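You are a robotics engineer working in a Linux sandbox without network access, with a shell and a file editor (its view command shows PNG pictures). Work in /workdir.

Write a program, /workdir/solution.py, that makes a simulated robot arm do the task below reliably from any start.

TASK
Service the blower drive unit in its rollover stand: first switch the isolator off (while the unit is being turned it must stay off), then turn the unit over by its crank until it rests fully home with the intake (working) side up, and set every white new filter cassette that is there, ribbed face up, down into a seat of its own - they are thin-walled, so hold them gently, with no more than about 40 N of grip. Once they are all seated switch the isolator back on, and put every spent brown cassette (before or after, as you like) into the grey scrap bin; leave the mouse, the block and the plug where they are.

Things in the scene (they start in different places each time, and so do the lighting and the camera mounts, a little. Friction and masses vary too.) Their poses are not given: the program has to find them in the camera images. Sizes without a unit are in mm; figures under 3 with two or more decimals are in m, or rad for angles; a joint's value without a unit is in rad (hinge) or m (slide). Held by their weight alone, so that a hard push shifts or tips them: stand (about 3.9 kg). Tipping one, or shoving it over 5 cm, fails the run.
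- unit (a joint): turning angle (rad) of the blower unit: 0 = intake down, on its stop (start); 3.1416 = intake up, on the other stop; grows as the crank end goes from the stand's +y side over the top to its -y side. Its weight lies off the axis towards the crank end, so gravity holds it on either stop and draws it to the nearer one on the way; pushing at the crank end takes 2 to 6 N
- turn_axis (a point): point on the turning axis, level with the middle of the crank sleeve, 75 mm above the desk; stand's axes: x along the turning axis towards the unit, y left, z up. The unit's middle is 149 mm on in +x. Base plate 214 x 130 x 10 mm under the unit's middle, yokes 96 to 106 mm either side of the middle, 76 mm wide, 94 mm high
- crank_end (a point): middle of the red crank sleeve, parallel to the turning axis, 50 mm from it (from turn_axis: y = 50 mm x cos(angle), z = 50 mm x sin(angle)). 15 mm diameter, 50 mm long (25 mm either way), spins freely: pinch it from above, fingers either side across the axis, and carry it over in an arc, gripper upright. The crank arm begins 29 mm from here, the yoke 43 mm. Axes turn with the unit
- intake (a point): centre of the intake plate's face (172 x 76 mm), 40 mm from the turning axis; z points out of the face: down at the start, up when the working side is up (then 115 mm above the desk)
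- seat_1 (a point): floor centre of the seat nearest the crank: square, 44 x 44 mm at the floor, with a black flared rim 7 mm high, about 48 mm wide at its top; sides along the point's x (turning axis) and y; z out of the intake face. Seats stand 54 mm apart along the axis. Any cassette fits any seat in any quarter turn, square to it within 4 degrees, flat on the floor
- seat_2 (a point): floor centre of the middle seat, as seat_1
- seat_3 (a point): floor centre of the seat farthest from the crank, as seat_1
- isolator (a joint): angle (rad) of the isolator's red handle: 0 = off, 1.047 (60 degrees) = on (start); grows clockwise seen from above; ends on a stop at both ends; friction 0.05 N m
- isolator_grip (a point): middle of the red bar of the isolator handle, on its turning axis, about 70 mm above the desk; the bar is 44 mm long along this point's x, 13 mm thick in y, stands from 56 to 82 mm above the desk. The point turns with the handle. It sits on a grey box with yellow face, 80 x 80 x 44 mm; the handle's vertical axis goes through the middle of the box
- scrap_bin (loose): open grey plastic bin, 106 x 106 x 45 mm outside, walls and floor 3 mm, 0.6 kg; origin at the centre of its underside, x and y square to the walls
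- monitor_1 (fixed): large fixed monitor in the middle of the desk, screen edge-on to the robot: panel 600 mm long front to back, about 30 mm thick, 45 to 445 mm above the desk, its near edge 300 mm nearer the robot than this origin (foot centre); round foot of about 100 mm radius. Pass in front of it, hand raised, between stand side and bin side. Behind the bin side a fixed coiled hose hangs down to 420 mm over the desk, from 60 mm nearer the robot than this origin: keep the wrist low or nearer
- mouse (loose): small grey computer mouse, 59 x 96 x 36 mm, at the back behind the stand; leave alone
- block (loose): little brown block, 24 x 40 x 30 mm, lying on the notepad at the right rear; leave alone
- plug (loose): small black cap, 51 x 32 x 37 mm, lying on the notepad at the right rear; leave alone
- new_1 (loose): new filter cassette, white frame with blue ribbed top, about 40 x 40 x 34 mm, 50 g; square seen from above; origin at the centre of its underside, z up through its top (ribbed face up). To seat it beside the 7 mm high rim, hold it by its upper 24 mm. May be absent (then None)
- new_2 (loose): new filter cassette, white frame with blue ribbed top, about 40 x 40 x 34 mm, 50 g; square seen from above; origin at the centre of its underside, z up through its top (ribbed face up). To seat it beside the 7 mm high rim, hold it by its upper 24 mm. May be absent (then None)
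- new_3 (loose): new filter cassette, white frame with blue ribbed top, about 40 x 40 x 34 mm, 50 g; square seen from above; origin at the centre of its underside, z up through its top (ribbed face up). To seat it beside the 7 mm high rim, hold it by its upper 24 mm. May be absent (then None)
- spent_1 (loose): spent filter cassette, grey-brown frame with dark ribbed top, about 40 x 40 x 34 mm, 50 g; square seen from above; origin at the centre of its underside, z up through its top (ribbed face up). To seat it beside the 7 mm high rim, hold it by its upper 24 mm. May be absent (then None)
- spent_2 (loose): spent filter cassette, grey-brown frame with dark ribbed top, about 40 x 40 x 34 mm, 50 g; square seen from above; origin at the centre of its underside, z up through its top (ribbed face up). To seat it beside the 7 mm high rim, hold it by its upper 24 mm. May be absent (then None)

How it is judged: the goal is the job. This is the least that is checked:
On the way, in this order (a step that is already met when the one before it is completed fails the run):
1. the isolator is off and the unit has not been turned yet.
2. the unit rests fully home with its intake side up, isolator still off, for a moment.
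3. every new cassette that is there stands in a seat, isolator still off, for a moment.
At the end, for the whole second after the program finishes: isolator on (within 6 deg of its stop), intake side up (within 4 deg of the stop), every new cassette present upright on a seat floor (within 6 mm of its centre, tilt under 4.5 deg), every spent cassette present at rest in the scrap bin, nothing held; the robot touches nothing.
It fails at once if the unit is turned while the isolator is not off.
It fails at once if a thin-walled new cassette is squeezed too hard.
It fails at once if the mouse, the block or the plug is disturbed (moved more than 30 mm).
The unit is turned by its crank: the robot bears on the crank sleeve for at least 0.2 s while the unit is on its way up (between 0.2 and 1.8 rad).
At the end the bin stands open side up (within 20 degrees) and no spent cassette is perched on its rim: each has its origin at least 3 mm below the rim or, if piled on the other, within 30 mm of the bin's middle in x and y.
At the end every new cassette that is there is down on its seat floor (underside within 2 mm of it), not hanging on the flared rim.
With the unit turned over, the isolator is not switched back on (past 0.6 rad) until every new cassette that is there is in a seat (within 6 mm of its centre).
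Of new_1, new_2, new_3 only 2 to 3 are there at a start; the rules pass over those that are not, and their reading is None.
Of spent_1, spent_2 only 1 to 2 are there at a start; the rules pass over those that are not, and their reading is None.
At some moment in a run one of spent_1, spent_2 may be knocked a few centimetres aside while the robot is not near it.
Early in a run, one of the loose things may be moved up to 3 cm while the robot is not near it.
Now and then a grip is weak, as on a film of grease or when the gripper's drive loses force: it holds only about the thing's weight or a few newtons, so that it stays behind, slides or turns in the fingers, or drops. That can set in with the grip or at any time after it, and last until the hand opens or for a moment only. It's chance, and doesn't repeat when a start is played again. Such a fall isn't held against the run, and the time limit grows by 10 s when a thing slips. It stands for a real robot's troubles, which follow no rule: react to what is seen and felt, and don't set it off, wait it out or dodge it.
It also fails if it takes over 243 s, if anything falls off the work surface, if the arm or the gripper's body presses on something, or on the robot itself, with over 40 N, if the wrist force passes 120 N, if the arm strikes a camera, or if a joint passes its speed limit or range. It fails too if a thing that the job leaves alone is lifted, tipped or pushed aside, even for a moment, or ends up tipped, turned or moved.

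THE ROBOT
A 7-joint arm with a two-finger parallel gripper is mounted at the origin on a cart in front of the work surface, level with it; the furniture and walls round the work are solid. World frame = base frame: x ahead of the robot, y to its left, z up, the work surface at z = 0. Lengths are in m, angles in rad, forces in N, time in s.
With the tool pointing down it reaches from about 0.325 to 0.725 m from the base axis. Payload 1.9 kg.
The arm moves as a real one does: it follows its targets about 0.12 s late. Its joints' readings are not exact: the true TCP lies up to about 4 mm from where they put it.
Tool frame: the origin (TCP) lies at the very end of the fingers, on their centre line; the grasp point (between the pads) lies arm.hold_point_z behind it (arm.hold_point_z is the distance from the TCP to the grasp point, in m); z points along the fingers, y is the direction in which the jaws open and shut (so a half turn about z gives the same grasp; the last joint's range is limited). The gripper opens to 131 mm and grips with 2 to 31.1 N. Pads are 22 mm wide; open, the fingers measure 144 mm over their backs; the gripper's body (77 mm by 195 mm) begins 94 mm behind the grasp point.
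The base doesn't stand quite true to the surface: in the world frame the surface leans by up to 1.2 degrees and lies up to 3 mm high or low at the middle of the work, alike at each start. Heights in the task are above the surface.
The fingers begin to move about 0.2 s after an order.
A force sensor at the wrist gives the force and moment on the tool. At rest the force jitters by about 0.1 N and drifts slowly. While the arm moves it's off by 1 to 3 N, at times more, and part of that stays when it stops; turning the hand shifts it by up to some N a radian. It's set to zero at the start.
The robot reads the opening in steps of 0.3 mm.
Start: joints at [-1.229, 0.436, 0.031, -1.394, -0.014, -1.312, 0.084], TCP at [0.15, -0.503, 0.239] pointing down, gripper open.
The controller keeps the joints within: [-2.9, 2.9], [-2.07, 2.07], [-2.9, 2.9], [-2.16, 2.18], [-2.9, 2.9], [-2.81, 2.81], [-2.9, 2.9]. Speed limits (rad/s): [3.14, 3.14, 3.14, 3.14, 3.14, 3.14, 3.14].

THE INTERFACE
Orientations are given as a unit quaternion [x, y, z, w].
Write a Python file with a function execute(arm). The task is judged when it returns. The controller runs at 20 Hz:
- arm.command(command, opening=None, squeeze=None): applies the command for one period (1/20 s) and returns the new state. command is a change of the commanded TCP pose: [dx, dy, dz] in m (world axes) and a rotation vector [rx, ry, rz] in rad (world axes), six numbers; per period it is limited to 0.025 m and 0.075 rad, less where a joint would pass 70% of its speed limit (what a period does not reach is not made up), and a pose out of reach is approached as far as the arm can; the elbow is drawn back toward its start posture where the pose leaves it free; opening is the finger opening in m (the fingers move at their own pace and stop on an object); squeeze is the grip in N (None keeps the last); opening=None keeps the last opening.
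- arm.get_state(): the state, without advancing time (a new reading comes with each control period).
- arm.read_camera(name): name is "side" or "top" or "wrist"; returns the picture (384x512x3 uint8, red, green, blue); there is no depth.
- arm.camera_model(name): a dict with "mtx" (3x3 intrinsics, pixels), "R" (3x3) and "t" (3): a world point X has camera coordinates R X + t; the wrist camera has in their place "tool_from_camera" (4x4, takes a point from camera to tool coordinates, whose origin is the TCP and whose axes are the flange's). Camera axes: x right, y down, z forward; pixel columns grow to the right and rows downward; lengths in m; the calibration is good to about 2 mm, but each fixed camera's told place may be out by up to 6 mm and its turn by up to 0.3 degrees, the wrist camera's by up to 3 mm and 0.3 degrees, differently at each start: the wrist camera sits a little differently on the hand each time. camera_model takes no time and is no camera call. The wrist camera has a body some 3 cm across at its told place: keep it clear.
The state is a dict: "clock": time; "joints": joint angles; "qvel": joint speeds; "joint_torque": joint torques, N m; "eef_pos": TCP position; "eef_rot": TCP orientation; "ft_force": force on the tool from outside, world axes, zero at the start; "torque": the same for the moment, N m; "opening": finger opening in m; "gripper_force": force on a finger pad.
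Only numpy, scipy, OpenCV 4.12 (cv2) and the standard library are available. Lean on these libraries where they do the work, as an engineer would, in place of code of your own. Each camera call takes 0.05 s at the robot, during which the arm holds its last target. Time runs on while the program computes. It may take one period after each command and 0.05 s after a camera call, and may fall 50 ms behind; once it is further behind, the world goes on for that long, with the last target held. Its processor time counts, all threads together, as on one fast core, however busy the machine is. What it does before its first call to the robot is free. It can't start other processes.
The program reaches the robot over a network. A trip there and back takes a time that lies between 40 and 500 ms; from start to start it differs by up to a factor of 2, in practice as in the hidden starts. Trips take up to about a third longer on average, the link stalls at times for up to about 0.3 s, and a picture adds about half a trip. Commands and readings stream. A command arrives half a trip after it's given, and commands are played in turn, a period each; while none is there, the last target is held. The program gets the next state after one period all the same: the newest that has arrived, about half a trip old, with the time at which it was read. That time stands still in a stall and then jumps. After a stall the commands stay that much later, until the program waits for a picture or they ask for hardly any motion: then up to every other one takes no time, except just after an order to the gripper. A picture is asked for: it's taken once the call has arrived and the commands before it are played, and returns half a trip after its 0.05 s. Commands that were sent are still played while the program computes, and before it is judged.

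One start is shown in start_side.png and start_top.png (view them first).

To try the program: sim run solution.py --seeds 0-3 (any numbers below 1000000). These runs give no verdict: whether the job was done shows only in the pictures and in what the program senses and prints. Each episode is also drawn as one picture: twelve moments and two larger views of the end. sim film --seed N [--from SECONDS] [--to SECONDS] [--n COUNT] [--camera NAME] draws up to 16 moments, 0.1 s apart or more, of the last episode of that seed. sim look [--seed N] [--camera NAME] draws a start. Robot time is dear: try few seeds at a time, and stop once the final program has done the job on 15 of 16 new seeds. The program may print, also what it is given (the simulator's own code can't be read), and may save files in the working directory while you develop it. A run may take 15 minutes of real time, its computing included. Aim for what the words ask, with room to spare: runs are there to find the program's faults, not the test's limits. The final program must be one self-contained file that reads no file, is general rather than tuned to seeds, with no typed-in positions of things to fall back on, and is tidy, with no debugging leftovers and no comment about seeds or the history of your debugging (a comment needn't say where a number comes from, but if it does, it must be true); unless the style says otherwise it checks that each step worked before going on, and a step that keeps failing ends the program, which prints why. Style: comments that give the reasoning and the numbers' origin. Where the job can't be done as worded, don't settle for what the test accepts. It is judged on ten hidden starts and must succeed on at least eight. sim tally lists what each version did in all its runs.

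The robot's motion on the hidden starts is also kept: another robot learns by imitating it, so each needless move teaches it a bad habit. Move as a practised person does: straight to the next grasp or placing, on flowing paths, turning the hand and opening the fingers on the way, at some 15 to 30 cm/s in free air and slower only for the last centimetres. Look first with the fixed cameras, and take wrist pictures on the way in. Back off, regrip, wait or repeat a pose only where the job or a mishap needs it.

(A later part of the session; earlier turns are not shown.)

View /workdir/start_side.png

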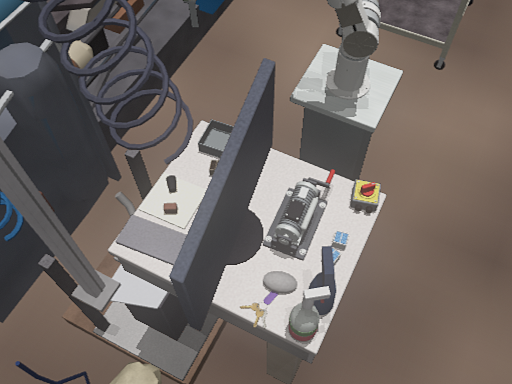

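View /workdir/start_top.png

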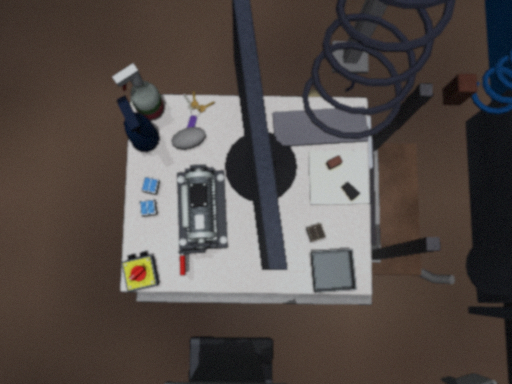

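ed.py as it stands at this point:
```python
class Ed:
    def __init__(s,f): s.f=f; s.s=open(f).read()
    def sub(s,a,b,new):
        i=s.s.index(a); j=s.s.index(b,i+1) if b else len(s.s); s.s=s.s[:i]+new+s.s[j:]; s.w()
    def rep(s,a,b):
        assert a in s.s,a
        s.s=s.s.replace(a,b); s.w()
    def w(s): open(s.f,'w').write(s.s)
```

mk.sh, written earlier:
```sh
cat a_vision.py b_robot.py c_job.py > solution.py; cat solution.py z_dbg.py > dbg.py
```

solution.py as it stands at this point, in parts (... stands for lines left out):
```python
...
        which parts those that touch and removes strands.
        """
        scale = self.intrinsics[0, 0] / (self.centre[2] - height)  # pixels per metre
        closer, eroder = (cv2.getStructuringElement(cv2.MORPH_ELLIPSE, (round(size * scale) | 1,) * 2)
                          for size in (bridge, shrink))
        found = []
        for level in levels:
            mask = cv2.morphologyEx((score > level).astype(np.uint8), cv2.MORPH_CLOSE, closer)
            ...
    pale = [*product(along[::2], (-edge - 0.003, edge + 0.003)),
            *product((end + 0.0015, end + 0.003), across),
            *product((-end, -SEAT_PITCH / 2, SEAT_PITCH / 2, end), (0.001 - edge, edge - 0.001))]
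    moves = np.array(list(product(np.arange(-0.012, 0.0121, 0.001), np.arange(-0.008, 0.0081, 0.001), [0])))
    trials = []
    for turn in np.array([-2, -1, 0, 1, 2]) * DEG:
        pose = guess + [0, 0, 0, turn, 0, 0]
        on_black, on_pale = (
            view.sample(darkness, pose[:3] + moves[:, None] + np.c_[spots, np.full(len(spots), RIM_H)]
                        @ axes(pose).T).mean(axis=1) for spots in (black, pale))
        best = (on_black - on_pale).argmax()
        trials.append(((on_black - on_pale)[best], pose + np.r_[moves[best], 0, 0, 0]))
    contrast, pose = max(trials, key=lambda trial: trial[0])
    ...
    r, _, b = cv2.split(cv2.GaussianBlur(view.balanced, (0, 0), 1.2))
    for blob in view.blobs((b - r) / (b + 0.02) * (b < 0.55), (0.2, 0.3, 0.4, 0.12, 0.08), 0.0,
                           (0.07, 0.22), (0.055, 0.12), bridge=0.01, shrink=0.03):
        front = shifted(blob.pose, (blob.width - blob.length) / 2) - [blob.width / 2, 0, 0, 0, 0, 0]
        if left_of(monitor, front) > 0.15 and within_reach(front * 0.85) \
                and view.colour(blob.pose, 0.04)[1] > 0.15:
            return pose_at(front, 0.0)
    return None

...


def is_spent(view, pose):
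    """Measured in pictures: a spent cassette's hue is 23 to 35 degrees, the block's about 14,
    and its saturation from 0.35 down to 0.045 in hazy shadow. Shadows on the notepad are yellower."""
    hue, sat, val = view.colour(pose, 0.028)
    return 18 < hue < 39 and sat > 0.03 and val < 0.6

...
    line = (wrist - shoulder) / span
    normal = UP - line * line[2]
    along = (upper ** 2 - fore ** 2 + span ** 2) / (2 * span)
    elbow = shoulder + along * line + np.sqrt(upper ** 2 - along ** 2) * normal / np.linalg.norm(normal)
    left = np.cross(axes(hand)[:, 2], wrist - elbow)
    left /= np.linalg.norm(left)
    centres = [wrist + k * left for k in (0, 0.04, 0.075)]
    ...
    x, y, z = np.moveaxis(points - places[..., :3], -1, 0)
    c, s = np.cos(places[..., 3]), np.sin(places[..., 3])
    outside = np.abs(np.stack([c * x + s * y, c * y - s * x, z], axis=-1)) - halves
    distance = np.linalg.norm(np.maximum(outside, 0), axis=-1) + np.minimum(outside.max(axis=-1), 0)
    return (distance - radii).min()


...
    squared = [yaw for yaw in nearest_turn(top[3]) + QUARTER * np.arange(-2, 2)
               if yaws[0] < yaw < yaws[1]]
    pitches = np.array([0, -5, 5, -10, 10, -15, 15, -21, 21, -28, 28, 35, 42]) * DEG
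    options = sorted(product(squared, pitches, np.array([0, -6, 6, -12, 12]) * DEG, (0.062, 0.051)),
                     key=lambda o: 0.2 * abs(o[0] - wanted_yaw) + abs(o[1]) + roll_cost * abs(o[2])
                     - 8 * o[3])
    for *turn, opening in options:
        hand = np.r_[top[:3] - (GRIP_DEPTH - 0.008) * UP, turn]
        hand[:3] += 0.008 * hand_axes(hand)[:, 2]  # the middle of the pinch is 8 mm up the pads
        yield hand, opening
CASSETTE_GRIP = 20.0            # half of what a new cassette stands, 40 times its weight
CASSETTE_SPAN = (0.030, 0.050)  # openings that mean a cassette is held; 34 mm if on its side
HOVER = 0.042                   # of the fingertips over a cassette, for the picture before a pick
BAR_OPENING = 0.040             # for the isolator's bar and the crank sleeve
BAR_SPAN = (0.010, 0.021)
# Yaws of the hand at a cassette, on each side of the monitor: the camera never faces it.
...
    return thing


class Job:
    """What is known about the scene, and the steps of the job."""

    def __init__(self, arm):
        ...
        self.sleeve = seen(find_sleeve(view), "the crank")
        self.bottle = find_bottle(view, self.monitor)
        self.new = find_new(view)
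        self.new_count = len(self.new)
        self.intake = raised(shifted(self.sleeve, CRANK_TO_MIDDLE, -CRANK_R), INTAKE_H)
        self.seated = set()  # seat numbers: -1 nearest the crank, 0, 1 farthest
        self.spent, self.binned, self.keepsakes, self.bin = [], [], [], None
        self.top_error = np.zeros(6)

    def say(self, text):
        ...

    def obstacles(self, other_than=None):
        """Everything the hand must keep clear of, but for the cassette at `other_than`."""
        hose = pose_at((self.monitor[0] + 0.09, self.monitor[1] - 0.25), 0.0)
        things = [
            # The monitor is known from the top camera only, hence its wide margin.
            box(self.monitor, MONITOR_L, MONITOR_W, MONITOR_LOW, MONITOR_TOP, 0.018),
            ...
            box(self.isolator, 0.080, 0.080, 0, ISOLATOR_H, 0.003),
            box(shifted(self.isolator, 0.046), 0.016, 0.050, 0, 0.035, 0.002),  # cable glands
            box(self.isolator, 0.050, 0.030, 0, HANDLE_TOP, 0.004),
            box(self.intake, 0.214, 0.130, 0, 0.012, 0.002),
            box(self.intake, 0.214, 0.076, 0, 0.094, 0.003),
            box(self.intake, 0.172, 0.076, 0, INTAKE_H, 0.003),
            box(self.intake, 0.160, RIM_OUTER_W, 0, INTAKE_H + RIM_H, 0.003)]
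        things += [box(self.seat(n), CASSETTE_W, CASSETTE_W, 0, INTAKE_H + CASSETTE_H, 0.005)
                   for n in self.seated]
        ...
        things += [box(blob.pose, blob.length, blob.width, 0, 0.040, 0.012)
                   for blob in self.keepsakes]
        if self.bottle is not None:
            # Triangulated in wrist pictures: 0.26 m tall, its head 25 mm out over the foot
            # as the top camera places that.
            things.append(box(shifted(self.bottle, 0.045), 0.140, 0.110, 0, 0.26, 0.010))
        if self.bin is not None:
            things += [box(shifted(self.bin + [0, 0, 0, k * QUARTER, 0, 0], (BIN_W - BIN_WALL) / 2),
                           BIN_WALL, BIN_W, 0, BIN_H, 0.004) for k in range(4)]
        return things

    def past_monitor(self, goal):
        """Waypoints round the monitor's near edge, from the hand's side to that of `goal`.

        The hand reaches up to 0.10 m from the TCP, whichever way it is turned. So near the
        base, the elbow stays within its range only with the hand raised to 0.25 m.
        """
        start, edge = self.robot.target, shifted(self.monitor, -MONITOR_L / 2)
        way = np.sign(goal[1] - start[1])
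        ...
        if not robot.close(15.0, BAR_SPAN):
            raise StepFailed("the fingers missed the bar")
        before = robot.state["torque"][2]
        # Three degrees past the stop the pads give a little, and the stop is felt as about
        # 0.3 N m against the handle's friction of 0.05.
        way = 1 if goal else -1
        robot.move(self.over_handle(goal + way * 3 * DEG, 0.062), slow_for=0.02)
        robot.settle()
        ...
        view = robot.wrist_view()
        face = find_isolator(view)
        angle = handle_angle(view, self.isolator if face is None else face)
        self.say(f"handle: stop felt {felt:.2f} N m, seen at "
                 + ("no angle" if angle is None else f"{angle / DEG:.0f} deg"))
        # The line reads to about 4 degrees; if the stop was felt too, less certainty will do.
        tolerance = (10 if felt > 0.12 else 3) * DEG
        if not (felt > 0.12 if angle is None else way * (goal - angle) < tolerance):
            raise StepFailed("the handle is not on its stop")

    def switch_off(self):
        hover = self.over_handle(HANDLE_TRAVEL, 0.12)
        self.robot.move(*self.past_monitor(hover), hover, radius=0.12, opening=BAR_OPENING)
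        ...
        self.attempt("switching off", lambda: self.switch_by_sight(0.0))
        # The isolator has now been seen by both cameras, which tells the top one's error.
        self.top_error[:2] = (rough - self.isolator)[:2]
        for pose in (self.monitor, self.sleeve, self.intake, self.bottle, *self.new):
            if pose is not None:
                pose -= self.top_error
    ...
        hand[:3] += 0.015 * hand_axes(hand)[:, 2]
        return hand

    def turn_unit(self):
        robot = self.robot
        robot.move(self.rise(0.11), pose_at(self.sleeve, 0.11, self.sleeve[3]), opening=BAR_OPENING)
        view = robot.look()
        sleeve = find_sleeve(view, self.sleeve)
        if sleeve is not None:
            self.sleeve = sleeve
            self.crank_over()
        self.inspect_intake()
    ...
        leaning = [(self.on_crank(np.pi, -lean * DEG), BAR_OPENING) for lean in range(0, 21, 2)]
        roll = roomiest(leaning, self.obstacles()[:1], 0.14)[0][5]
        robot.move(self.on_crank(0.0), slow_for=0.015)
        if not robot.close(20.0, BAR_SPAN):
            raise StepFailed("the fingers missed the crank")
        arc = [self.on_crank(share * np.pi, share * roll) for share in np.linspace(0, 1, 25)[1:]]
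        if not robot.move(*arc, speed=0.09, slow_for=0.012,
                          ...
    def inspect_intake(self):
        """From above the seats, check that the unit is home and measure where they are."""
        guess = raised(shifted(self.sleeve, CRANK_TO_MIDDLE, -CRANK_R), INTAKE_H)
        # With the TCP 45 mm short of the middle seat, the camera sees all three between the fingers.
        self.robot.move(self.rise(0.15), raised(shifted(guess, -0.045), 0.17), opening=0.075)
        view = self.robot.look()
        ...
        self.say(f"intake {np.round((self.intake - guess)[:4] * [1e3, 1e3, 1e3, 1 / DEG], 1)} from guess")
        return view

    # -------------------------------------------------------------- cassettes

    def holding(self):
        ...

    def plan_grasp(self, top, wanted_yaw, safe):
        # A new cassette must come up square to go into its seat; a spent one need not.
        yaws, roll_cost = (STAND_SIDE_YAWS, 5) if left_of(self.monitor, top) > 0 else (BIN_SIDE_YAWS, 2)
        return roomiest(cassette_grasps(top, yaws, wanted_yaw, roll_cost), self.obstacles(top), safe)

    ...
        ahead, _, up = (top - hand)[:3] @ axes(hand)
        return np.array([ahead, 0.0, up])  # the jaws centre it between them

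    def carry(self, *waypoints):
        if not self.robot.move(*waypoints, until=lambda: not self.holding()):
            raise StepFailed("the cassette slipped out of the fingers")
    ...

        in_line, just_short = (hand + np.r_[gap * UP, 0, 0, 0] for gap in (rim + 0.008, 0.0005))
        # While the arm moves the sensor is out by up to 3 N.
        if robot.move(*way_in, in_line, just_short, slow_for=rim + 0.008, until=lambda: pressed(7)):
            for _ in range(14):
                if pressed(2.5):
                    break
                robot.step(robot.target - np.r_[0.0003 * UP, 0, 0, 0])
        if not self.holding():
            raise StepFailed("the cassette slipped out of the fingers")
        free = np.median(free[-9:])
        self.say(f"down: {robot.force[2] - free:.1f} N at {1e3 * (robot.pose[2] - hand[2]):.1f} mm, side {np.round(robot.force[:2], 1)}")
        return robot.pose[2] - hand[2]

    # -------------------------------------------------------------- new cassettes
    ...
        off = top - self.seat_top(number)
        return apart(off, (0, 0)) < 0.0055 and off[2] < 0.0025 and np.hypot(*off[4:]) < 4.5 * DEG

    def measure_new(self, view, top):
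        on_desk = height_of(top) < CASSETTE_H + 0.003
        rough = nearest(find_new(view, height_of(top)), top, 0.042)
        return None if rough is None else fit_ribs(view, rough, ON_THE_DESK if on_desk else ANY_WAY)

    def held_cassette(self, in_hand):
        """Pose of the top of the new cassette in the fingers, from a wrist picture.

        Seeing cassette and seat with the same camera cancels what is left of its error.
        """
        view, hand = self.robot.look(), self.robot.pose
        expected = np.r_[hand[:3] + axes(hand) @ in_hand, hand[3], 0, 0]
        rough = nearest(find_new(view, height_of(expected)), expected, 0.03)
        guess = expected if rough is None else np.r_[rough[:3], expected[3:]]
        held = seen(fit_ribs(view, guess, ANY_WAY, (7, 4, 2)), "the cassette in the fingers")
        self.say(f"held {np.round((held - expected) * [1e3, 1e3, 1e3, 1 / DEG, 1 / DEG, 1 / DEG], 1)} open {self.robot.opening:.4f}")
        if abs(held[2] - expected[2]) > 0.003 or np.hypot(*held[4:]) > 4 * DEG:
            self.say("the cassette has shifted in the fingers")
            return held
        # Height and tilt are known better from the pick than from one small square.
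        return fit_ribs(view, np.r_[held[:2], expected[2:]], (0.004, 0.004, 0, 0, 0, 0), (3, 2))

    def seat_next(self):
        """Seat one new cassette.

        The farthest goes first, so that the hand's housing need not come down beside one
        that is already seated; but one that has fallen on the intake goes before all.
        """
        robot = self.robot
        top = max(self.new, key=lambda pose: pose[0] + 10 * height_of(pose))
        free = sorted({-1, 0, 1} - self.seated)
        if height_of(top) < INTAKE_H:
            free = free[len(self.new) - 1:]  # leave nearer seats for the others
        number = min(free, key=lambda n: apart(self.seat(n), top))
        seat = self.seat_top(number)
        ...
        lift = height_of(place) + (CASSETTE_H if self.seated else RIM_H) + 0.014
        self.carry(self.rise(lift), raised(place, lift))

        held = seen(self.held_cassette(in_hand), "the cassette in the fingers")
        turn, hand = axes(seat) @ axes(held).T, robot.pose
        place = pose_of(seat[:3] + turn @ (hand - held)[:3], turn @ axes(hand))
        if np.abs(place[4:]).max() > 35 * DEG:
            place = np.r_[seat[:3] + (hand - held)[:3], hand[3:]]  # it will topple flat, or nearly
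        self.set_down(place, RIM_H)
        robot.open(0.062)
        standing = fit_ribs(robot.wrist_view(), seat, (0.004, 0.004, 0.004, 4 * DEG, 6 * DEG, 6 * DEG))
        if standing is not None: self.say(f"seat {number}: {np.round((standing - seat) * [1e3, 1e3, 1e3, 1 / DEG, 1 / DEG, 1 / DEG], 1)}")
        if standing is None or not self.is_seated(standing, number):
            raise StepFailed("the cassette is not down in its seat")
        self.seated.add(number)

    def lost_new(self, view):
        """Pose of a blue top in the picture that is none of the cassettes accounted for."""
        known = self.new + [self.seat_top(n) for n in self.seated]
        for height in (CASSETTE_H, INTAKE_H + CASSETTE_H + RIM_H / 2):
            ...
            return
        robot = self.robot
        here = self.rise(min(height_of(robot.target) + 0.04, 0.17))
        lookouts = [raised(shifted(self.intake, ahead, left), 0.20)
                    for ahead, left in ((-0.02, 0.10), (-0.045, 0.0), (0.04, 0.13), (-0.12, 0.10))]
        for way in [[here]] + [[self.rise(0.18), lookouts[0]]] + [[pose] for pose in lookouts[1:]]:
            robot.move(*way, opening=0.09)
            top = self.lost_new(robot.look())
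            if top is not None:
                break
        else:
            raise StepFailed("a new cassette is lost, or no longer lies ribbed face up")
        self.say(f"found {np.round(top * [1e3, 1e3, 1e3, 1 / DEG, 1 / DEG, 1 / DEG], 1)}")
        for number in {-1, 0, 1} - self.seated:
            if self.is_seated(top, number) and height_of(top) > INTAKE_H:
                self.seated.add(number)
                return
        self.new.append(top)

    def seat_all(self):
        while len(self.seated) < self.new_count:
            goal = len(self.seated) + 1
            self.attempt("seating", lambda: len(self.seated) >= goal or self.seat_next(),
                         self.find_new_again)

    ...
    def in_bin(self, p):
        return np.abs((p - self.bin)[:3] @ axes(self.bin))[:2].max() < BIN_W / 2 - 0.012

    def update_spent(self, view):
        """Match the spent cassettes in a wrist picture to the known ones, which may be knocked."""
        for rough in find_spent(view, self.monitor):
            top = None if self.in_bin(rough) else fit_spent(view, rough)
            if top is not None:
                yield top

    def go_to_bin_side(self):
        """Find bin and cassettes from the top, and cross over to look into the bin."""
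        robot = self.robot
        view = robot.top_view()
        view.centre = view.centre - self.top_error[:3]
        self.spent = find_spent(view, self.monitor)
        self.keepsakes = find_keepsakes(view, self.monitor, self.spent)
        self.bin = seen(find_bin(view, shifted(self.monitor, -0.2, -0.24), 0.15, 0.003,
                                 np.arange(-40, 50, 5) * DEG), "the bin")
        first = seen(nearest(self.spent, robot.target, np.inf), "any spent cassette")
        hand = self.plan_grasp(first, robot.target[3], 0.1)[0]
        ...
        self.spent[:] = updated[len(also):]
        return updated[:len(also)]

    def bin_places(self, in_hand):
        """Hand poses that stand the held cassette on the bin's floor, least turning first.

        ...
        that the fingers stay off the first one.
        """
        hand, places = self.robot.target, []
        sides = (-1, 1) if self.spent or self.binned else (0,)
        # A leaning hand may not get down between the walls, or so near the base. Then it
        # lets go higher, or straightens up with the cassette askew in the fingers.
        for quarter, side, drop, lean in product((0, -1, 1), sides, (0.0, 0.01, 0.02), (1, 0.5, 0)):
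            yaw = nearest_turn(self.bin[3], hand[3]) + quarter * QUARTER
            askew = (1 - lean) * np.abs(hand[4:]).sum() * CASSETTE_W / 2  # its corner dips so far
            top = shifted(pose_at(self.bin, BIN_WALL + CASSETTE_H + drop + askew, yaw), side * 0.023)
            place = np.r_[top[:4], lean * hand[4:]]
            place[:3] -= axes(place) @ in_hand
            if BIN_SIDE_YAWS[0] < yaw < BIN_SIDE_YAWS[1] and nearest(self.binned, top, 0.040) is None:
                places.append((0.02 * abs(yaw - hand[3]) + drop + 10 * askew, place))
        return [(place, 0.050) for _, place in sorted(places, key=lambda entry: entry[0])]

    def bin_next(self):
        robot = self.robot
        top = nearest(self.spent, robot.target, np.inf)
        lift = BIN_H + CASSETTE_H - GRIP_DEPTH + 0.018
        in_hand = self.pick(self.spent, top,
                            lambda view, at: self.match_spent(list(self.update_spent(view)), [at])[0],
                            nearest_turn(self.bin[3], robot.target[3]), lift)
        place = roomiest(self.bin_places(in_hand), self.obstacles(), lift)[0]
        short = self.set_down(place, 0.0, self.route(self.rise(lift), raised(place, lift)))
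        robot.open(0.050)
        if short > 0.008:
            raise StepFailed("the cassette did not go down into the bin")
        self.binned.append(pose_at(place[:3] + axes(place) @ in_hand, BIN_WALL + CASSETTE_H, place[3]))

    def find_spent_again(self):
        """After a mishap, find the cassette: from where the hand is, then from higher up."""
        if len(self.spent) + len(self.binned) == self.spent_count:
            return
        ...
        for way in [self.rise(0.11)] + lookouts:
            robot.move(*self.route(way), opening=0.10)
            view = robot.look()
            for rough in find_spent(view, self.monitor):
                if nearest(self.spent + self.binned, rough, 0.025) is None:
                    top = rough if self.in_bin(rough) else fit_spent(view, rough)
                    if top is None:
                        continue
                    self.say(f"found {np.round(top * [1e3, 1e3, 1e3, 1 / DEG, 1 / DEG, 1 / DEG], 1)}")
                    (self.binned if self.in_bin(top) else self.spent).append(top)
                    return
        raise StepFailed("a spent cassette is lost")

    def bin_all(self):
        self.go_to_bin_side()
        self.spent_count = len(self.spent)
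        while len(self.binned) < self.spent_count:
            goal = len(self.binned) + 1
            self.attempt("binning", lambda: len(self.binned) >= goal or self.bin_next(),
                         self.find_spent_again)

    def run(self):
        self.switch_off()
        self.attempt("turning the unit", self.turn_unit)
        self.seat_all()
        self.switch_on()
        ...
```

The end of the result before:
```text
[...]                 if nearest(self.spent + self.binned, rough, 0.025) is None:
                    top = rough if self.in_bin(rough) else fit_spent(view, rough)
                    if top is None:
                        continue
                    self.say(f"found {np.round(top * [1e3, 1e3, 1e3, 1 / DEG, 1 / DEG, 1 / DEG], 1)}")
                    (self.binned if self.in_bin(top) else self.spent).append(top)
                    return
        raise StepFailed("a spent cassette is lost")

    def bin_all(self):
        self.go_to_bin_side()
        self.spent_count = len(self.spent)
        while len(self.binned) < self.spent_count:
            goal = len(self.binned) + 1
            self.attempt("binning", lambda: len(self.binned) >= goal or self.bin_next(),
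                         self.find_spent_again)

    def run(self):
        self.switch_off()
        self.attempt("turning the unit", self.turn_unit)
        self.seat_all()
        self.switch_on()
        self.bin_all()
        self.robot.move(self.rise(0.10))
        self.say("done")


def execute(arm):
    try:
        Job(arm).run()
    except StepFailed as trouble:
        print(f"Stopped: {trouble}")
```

```bash
cd /workdir && mkdir -p bak && cp a_vision.py b_robot.py c_job.py bak/ && cat > e_final.py <<'EOF'
from ed import Ed
e=Ed('c_job.py')
# --- layout
e.rep('''        self.new_count = len(self.new)
''','''        self.spent = find_spent(view, self.monitor)
        # There are at least two new ones and a spent one; any not seen yet are searched for.
        self.new_count, self.spent_count = max(len(self.new), 2), max(len(self.spent), 1)
''')
e.rep('''        self.spent, self.binned, self.keepsakes, self.bin = [], [], [], None
''','''        self.binned, self.bystanders, self.bin = [], [], None
''')
e.s=e.s.replace('keepsakes','bystanders'); e.w()
e.rep('''class Job:
''','''def bring_up_to_date(known, sighted, within):
    """Replace poses in `known` by their sightings, nearest pairs first: one may have been moved.

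    Returns the indices of those that were sighted.
    """
    if not known or not sighted:
        return []
    distance = cdist(np.array(known)[:, :2], np.array(sighted)[:, :2])
    # The square root favours one long move over two short ones.
    pairs = [(i, j) for i, j in zip(*linear_sum_assignment(np.sqrt(distance)))
             if distance[i, j] < within]
    for i, j in pairs:
        known[i] = sighted[j]
    return [i for i, _ in pairs]


class Job:
''')
e.rep('''        hose = pose_at((self.monitor[0] + 0.09, self.monitor[1] - 0.25), 0.0)
''','''        # The hose begins 60 mm before the monitor's centre; its box covers the whole bin side.
        hose = pose_at((self.monitor[0] + 0.09, self.monitor[1] - 0.25), 0.0)
''')
e.rep('''            box(self.intake, 0.214, 0.130, 0, 0.012, 0.002),
            box(self.intake, 0.214, 0.076, 0, 0.094, 0.003),
            box(self.intake, 0.172, 0.076, 0, INTAKE_H, 0.003),
''','''            box(self.intake, 0.214, 0.130, 0, 0.012, 0.002),  # base plate
            box(self.intake, 0.214, 0.076, 0, 0.094, 0.003),  # yokes
            box(self.intake, 0.172, 0.076, 0, INTAKE_H, 0.003),  # unit
''')
e.rep('''            # Triangulated in wrist pictures: 0.26 m tall, its head 25 mm out over the foot
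            # as the top camera places that.
''','''            # Triangulated in wrist pictures, it is 0.26 m tall, and its head reaches 25 mm
            # nearer the robot than where the top camera puts the front of its foot.
''')
e.rep('''            things += [box(shifted(self.bin + [0, 0, 0, k * QUARTER, 0, 0], (BIN_W - BIN_WALL) / 2),
                           BIN_WALL, BIN_W, 0, BIN_H, 0.004) for k in range(4)]
''','''            walls = [shifted(self.bin + [0, 0, 0, k * QUARTER, 0, 0], (BIN_W - BIN_WALL) / 2)
                     for k in range(4)]
            things += [box(wall, BIN_WALL, BIN_W, 0, BIN_H, 0.004) for wall in walls]
''')
e.rep('''        The hand reaches up to 0.10 m from the TCP, whichever way it is turned. So near the
        base, the elbow stays within its range only with the hand raised to 0.25 m.
''','''        The hand is up to 0.10 m wide of the TCP, whichever way it is turned, so it passes
        0.125 m before the edge. That close to the base, the elbow stays within its range
        only with the hand raised to 0.25 m.
''')
e.rep('''        # Three degrees past the stop the pads give a little, and the stop is felt as about
        # 0.3 N m against the handle's friction of 0.05.
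''','''        # Three degrees past the stop the pads give a little, and the stop is felt as several
        # times the handle's friction of 0.05 N m.
''')
e.rep('''        self.say(f"handle: stop felt {felt:.2f} N m, seen at "
                 + ("no angle" if angle is None else f"{angle / DEG:.0f} deg"))
''','')
e.rep('''            raise StepFailed("the handle is not on its stop")
''','''            raise StepFailed("the handle is not on its stop")
        self.say(f"isolator {'on' if goal else 'off'}")
''')
e.rep('(self.monitor, self.sleeve, self.intake, self.bottle, *self.new):','(self.monitor, self.sleeve, self.intake, self.bottle, *self.new, *self.spent):')
# --- crank
e.rep('''    def turn_unit(self):
        robot = self.robot
        robot.move(self.rise(0.11), pose_at(self.sleeve, 0.11, self.sleeve[3]), opening=BAR_OPENING)
        view = robot.look()
        sleeve = find_sleeve(view, self.sleeve)
''','''    def turn_unit(self):
        """Crank the unit over, unless it has already dropped onto the far stop after a slip."""
        robot = self.robot
        hover = pose_at(self.sleeve, 0.11, self.sleeve[3])
        robot.move(self.rise(0.11), hover, opening=BAR_OPENING)
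        sleeve = find_sleeve(robot.look(), self.sleeve)
''')
e.rep('''        if not robot.close(20.0, BAR_SPAN):
''','''        # Lifting the sleeve takes up to 6 N of friction, shared by two pads.
        if not robot.close(16.0, BAR_SPAN):
''')
e.sub('''        # With the TCP 45 mm short''','''    # -------------------------------------------------------------- cassettes''',
'''        # From 45 mm short of the middle seat, the camera sees all three between the fingers.
        self.robot.move(self.rise(0.15), raised(shifted(guess, -0.045), 0.17), opening=0.075)
        self.intake = seen(find_intake(self.robot.look(), guess), "the intake side lying face up")
        self.say("intake side up")

''')
e.rep('''self.attempt("turning the unit", self.turn_unit)''','''self.attempt("turning the unit", self.turn_unit, lambda: self.robot.move(self.rise(0.15)))''')
# --- picking
e.sub('''        yaws, roll_cost = (STAND''','''    def carry(''','''        new = left_of(self.monitor, top) > 0
        yaws, roll_cost = (STAND_SIDE_YAWS, 5) if new else (BIN_SIDE_YAWS, 2)
        grasps = cassette_grasps(top, yaws, wanted_yaw, roll_cost)
        return roomiest(grasps, self.obstacles(top), safe)

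    def pick(self, loose, top, measure, wanted_yaw, safe):
        """Go to the cassette thought to be at `top`, measure it on the way in and grip it.

        `loose` is the list that `top` is taken out of. `safe` is the height from which the
        fingertips clear everything on the way. Returns the place of the cassette's top in
        the hand's axes.
        """
        robot = self.robot
        loose[:] = [pose for pose in loose if pose is not top]
        hand, opening = self.plan_grasp(top, wanted_yaw, safe)
        hover = raised(hand, height_of(top) + HOVER)
        over = [self.rise(safe), raised(hand, max(safe, height_of(hover)))]
        if apart(hand, robot.target) < 0.03:
            over = []
        robot.move(*self.route(*over, hover), radius=0.06, opening=opening)
        top = seen(measure(robot.look(), top), "the cassette where it was")
        hand, opening = self.plan_grasp(top, hand[3], safe)
        # Be in line before the fingertips pass its top, even if it has been moved.
        above = raised(hand, height_of(hand) + GRIP_DEPTH + 0.010)
        robot.move(*self.route(above), hand, radius=0.01, slow_for=GRIP_DEPTH + 0.004,
                   opening=opening)
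        if not robot.close(CASSETTE_GRIP, CASSETTE_SPAN):
            raise StepFailed("the fingers did not close on the cassette")
        ahead, _, up = (top - hand)[:3] @ axes(hand)
        return np.array([ahead, 0.0, up])  # the jaws centre it between them

''')
e.rep('''        if robot.move(*way_in, in_line, just_short, slow_for=rim + 0.008, until=lambda: pressed(7)):
''','''        if robot.move(*way_in, in_line, just_short, slow_for=rim + 0.008,
                      until=lambda: pressed(7)):
''')
e.sub('''        free = np.median(free[-9:])
''','''        return robot.pose[2] - hand[2]''','')
e.sub('''    def measure_new(''','''    def seat_next(''','''    def measure_new(self, view, top):
        """Pose of the new cassette near `top`, or None. Its neighbours are updated too."""
        known = [top, *self.new]
        if height_of(top) > CASSETTE_H + 0.003:  # it has fallen onto something
            rough = nearest(find_new(view, height_of(top)), top, MOVED)
            return None if rough is None else fit_ribs(view, rough, ANY_WAY)
        sighted = bring_up_to_date(known, find_new(view), MOVED)
        self.new[:] = known[1:]
        return fit_ribs(view, known[0], ON_THE_DESK) if 0 in sighted else None

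    def held_cassette(self, in_hand):
        """Pose of the top of the new cassette in the fingers, from a wrist picture.

        Seeing cassette and seat with the same camera cancels what is left of its error. If
        it can't be made out, the pick's measurement stands: the set-down goes by feel, and
        is checked afterwards.
        """
        view, hand = self.robot.look(), self.robot.pose
        expected = np.r_[hand[:3] + axes(hand) @ in_hand, hand[3], 0, 0]
        rough = nearest(find_new(view, height_of(expected)), expected, 0.03)
        guess = expected if rough is None else np.r_[rough[:3], expected[3:]]
        held = fit_ribs(view, guess, ANY_WAY, (7, 4, 2))
        if held is None:
            self.say("cannot make out the cassette in the fingers")
            return expected
        if abs(held[2] - expected[2]) > 0.003 or np.hypot(*held[4:]) > 4 * DEG:
            self.say("the cassette has shifted in the fingers")
            return held
        # Height and tilt are known better from the pick than from one small square.
        level = fit_ribs(view, np.r_[held[:2], expected[2:]], (0.004, 0.004, 0, 0, 0, 0), (3, 2))
        return held if level is None else level

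''')
e.rep('''BAR_OPENING = 0.040 ''','''MOVED, KNOCKED = 0.042, 0.09    # how far a new and a spent cassette may be from where last seen
BAR_OPENING = 0.040 ''')
e.rep('''        top = max(self.new, key=lambda pose: pose[0] + 10 * height_of(pose))
''','''        top = seen(max(self.new, key=lambda pose: pose[0] + 10 * height_of(pose), default=None),
                   "another new cassette")
''')
e.rep('''held = seen(self.held_cassette(in_hand), "the cassette in the fingers")''','held = self.held_cassette(in_hand)')
e.rep('''        if np.abs(place[4:]).max() > 35 * DEG:
            place = np.r_[seat[:3] + (hand - held)[:3], hand[3:]]  # it will topple flat, or nearly
''','''        if np.abs(place[4:]).max() > 35 * DEG:
            # Too far for the hand to lean; let go on one edge, the cassette topples flat.
            place = np.r_[seat[:3] + (hand - held)[:3], hand[3:]]
''')
e.sub('''        standing = fit_ribs(robot.wrist_view()''','''        if standing is None or''','''        standing = fit_ribs(robot.wrist_view(), seat,
                            (0.004, 0.004, 0.004, 4 * DEG, 6 * DEG, 6 * DEG))
''')
e.rep('''            raise StepFailed("the cassette is not down in its seat")
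        self.seated.add(number)
''','''            raise StepFailed("the cassette is not down in its seat")
        self.seated.add(number)
        self.say(f"new cassette {len(self.seated)} of {self.new_count} seated")
''')
e.sub('''        lookouts = [raised(shifted(self.intake''','''            robot.move(*way, opening=0.09)''','''        first, *others = (raised(shifted(self.intake, *offset), 0.20)
                          for offset in ((-0.02, 0.10), (-0.045, 0.0), (0.04, 0.13), (-0.12, 0.10)))
        for way in [here], [self.rise(0.18), first], *([pose] for pose in others):
''')
e.rep('''        self.say(f"found {np.round(top * [1e3, 1e3, 1e3, 1 / DEG, 1 / DEG, 1 / DEG], 1)}")
        for number''','''        for number''')
e.rep('''                self.seated.add(number)
                return
''','''                self.seated.add(number)
                self.say("the cassette is down in a seat after all")
                return
''')
e.rep('''            goal = len(self.seated) + 1
''','''            goal = len(self.seated) + 1  # which a dropped cassette may meet by landing in a seat
''')
# --- spent
e.sub('''    def update_spent(''','''    def bin_places(''','''    def sight_spent(self, view):
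        """Poses of the spent cassettes on the desk in a wrist picture."""
        tops = [fit_spent(view, rough) for rough in find_spent(view, self.monitor)
                if not self.in_bin(rough)]
        return [top for top in tops if top is not None]

    def measure_spent(self, view, top):
        """Pose of the spent cassette near `top`, or None. The other one is updated too."""
        known = [top, *self.spent]
        sighted = bring_up_to_date(known, self.sight_spent(view), KNOCKED)
        self.spent[:] = known[1:]
        return known[0] if 0 in sighted else None

    def go_to_bin_side(self):
        """Find bin and cassettes from the top, and cross over to look into the bin."""
        robot = self.robot
        view = robot.top_view()
        view.centre = view.centre - self.top_error[:3]
        self.spent = find_spent(view, self.monitor) or self.spent
        self.spent_count = max(self.spent_count, len(self.spent))
        self.bystanders = find_bystanders(view, self.monitor, self.spent)
        # The search covers all the desk within reach on the monitor's right.
        rough = seen(find_bin(view, shifted(self.monitor, -0.2, -0.24), 0.15, 0.003,
                              np.arange(-40, 50, 5) * DEG), "the bin")
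        self.bin = rough
        first = nearest(self.spent, robot.target, np.inf)
        hand = rough if first is None else self.plan_grasp(first, robot.target[3], 0.1)[0]
        # Already turned for the first grasp, with the camera just beyond the bin's middle.
        lookout = pose_at(rough, 0.15, hand[3], np.clip(hand[4], 0, 10 * DEG))
        lookout[:2] -= (hand_axes(lookout) @ [0.04, 0.0, -0.177])[:2]
        robot.move(self.rise(0.11), *self.past_monitor(lookout), lookout, radius=0.12, opening=0.08)
        view = robot.look()
        self.bin = seen(find_bin(view, rough, 0.026, 0.001, rough[3] + np.arange(-6, 7, 2) * DEG),
                        "the bin")
        bring_up_to_date(self.spent, self.sight_spent(view), KNOCKED)

''')
e.rep('''        for quarter, side, drop, lean in product((0, -1, 1), sides, (0.0, 0.01, 0.02), (1, 0.5, 0)):
''','''        for quarter, side, drop, lean in product((0, -1, 1), sides, (0, 0.01, 0.02), (1, 0.5, 0)):
''')
e.rep('''            top = shifted(pose_at(self.bin, BIN_WALL + CASSETTE_H + drop + askew, yaw), side * 0.023)
''','''            middle = pose_at(self.bin, BIN_WALL + CASSETTE_H + drop + askew, yaw)
            top = shifted(middle, side * 0.023)
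''')
e.rep('''            if BIN_SIDE_YAWS[0] < yaw < BIN_SIDE_YAWS[1] and nearest(self.binned, top, 0.040) is None:
''','''            vacant = nearest(self.binned, top, CASSETTE_W) is None
            if vacant and BIN_SIDE_YAWS[0] < yaw < BIN_SIDE_YAWS[1]:
''')
e.rep("sides = (-1, 1) if self.spent or self.binned else (0,)","sides = (-1, 1) if self.spent_count > 1 else (0,)")
e.sub('''    def bin_next(''','''        place = roomiest(self.bin_places''','''    def bin_next(self):
        """Stand the nearest spent cassette in the bin."""
        robot = self.robot
        top = seen(nearest(self.spent, robot.target, np.inf), "another spent cassette")
        lift = BIN_H + CASSETTE_H - GRIP_DEPTH + 0.018  # its underside clears the rim by 18 mm
        in_hand = self.pick(self.spent, top, self.measure_spent,
                            nearest_turn(self.bin[3], robot.target[3]), lift)
''')
e.rep('''        self.binned.append(pose_at(place[:3] + axes(place) @ in_hand, BIN_WALL + CASSETTE_H, place[3]))
''','''        self.binned.append(pose_at(place[:3] + axes(place) @ in_hand, BIN_WALL + CASSETTE_H,
                                   place[3]))
        self.say(f"spent cassette {len(self.binned)} of {self.spent_count} in the bin")
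''')
e.sub('''            for rough in find_spent(view, self.monitor):
                if nearest(self.spent + self.binned''','''        raise StepFailed("a spent cassette is lost")''','''            for rough in find_spent(view, self.monitor):
                if nearest(self.spent + self.binned, rough, 0.025) is not None:
                    continue
                if self.in_bin(rough):
                    self.binned.append(rough)
                    self.say("the cassette is in the bin after all")
                    return
                top = fit_spent(view, rough)
                if top is not None:
                    self.spent.append(top)
                    return
''')
e.rep('''        self.spent_count = len(self.spent)
        while''','''        while''')
e.rep('''            goal = len(self.binned) + 1
''','''            goal = len(self.binned) + 1  # which a dropped cassette may meet by landing in the bin
''')
a=Ed('a_vision.py')
a.s=a.s.replace('keepsakes','bystanders'); a.w()
a.rep('''        closer, eroder = (cv2.getStructuringElement(cv2.MORPH_ELLIPSE, (round(size * scale) | 1,) * 2)
                          for size in (bridge, shrink))
''','''        closer, eroder = (cv2.getStructuringElement(cv2.MORPH_ELLIPSE, (across | 1,) * 2)
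                          for across in (round(bridge * scale), round(shrink * scale)))
''')
a.rep('''    moves = np.array(list(product(np.arange(-0.012, 0.0121, 0.001), np.arange(-0.008, 0.0081, 0.001), [0])))
''','''    patterns = [np.c_[spots, np.full(len(spots), RIM_H)] for spots in (black, pale)]
    moves = 0.001 * np.array(list(product(range(-12, 13), range(-8, 9), [0])))
''')
a.rep('''            view.sample(darkness, pose[:3] + moves[:, None] + np.c_[spots, np.full(len(spots), RIM_H)]
                        @ axes(pose).T).mean(axis=1) for spots in (black, pale))
''','''            view.sample(darkness, pose[:3] + moves[:, None] + spots @ axes(pose).T).mean(axis=1)
            for spots in patterns)
''')
a.rep('''        front = shifted(blob.pose, (blob.width - blob.length) / 2) - [blob.width / 2, 0, 0, 0, 0, 0]
        if left_of(monitor, front) > 0.15 and within_reach(front * 0.85) \\
                and view.colour(blob.pose, 0.04)[1] > 0.15:
''','''        foot = shifted(blob.pose, (blob.width - blob.length) / 2)
        front = foot[:2] - [blob.width / 2, 0]
        # It matters up to a hand's width beyond the arm's reach.
        if (left_of(monitor, front) > 0.15 and within_reach(front * 0.85)
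                and view.colour(blob.pose, 0.04)[1] > 0.15):
''')
a.rep('''    """Measured in pictures: a spent cassette's hue is 23 to 35 degrees, the block's about 14,
    and its saturation from 0.35 down to 0.045 in hazy shadow. Shadows on the notepad are yellower."""
''','''    """Whether the patch at `pose` has the colour of a spent cassette.

    Measured in pictures, its hue is 23 to 35 degrees (the block's about 14; shadows on the
    notepad are yellower) and its saturation from 0.35 down to 0.045 in hazy shadow.
    """
''')
b=Ed('b_robot.py')
b.rep('''    elbow = shoulder + along * line + np.sqrt(upper ** 2 - along ** 2) * normal / np.linalg.norm(normal)
''','''    normal /= np.linalg.norm(normal)
    elbow = shoulder + along * line + np.sqrt(upper ** 2 - along ** 2) * normal
''')
b.rep('''    distance = np.linalg.norm(np.maximum(outside, 0), axis=-1) + np.minimum(outside.max(axis=-1), 0)
''','''    distance = (np.linalg.norm(np.maximum(outside, 0), axis=-1)
                + np.minimum(outside.max(axis=-1), 0))
''')
b.rep('''    options = sorted(product(squared, pitches, np.array([0, -6, 6, -12, 12]) * DEG, (0.062, 0.051)),
                     key=lambda o: 0.2 * abs(o[0] - wanted_yaw) + abs(o[1]) + roll_cost * abs(o[2])
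                     - 8 * o[3])
    for *turn, opening in options:
''','''    rolls = np.array([0, -6, 6, -12, 12]) * DEG
    openings = (0.062, 0.051)  # 11 mm to spare on each side, or half that in a tight spot

    def awkwardness(option):
        yaw, pitch, roll, opening = option
        return 0.2 * abs(yaw - wanted_yaw) + abs(pitch) + roll_cost * abs(roll) - 8 * opening

    for *turn, opening in sorted(product(squared, pitches, rolls, openings), key=awkwardness):
''')
EOF
python3 e_final.py && sh mk.sh && awk 'length>100{print FILENAME": "FNR": "length}' a_vision.py b_robot.py c_job.py; python3 -m pyflakes solution.py 2>&1 | head; sed -i 's/keepsakes/bystanders/g' t*.py rp.py; python3 t3.py | tail -1 | md5sum; grep -n "self.say" solution.py
```

```text
0222cf73430da3c8fb442f4de81c3980  -
924:                self.say(f"{what}: {trouble}")
958:        self.say(f"isolator {'on' if goal else 'off'}")
985:            self.say(f"switching on: {trouble}")
1033:        self.say("intake side up")
1137:            self.say("cannot make out the cassette in the fingers")
1140:            self.say("the cassette has shifted in the fingers")
1182:        self.say(f"new cassette {len(self.seated)} of {self.new_count} seated")
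1216:                self.say("the cassette is down in a seat after all")
1303:        self.say(f"spent cassette {len(self.binned)} of {self.spent_count} in the bin")
1320:                    self.say("the cassette is in the bin after all")
1342:        self.say("done")
```

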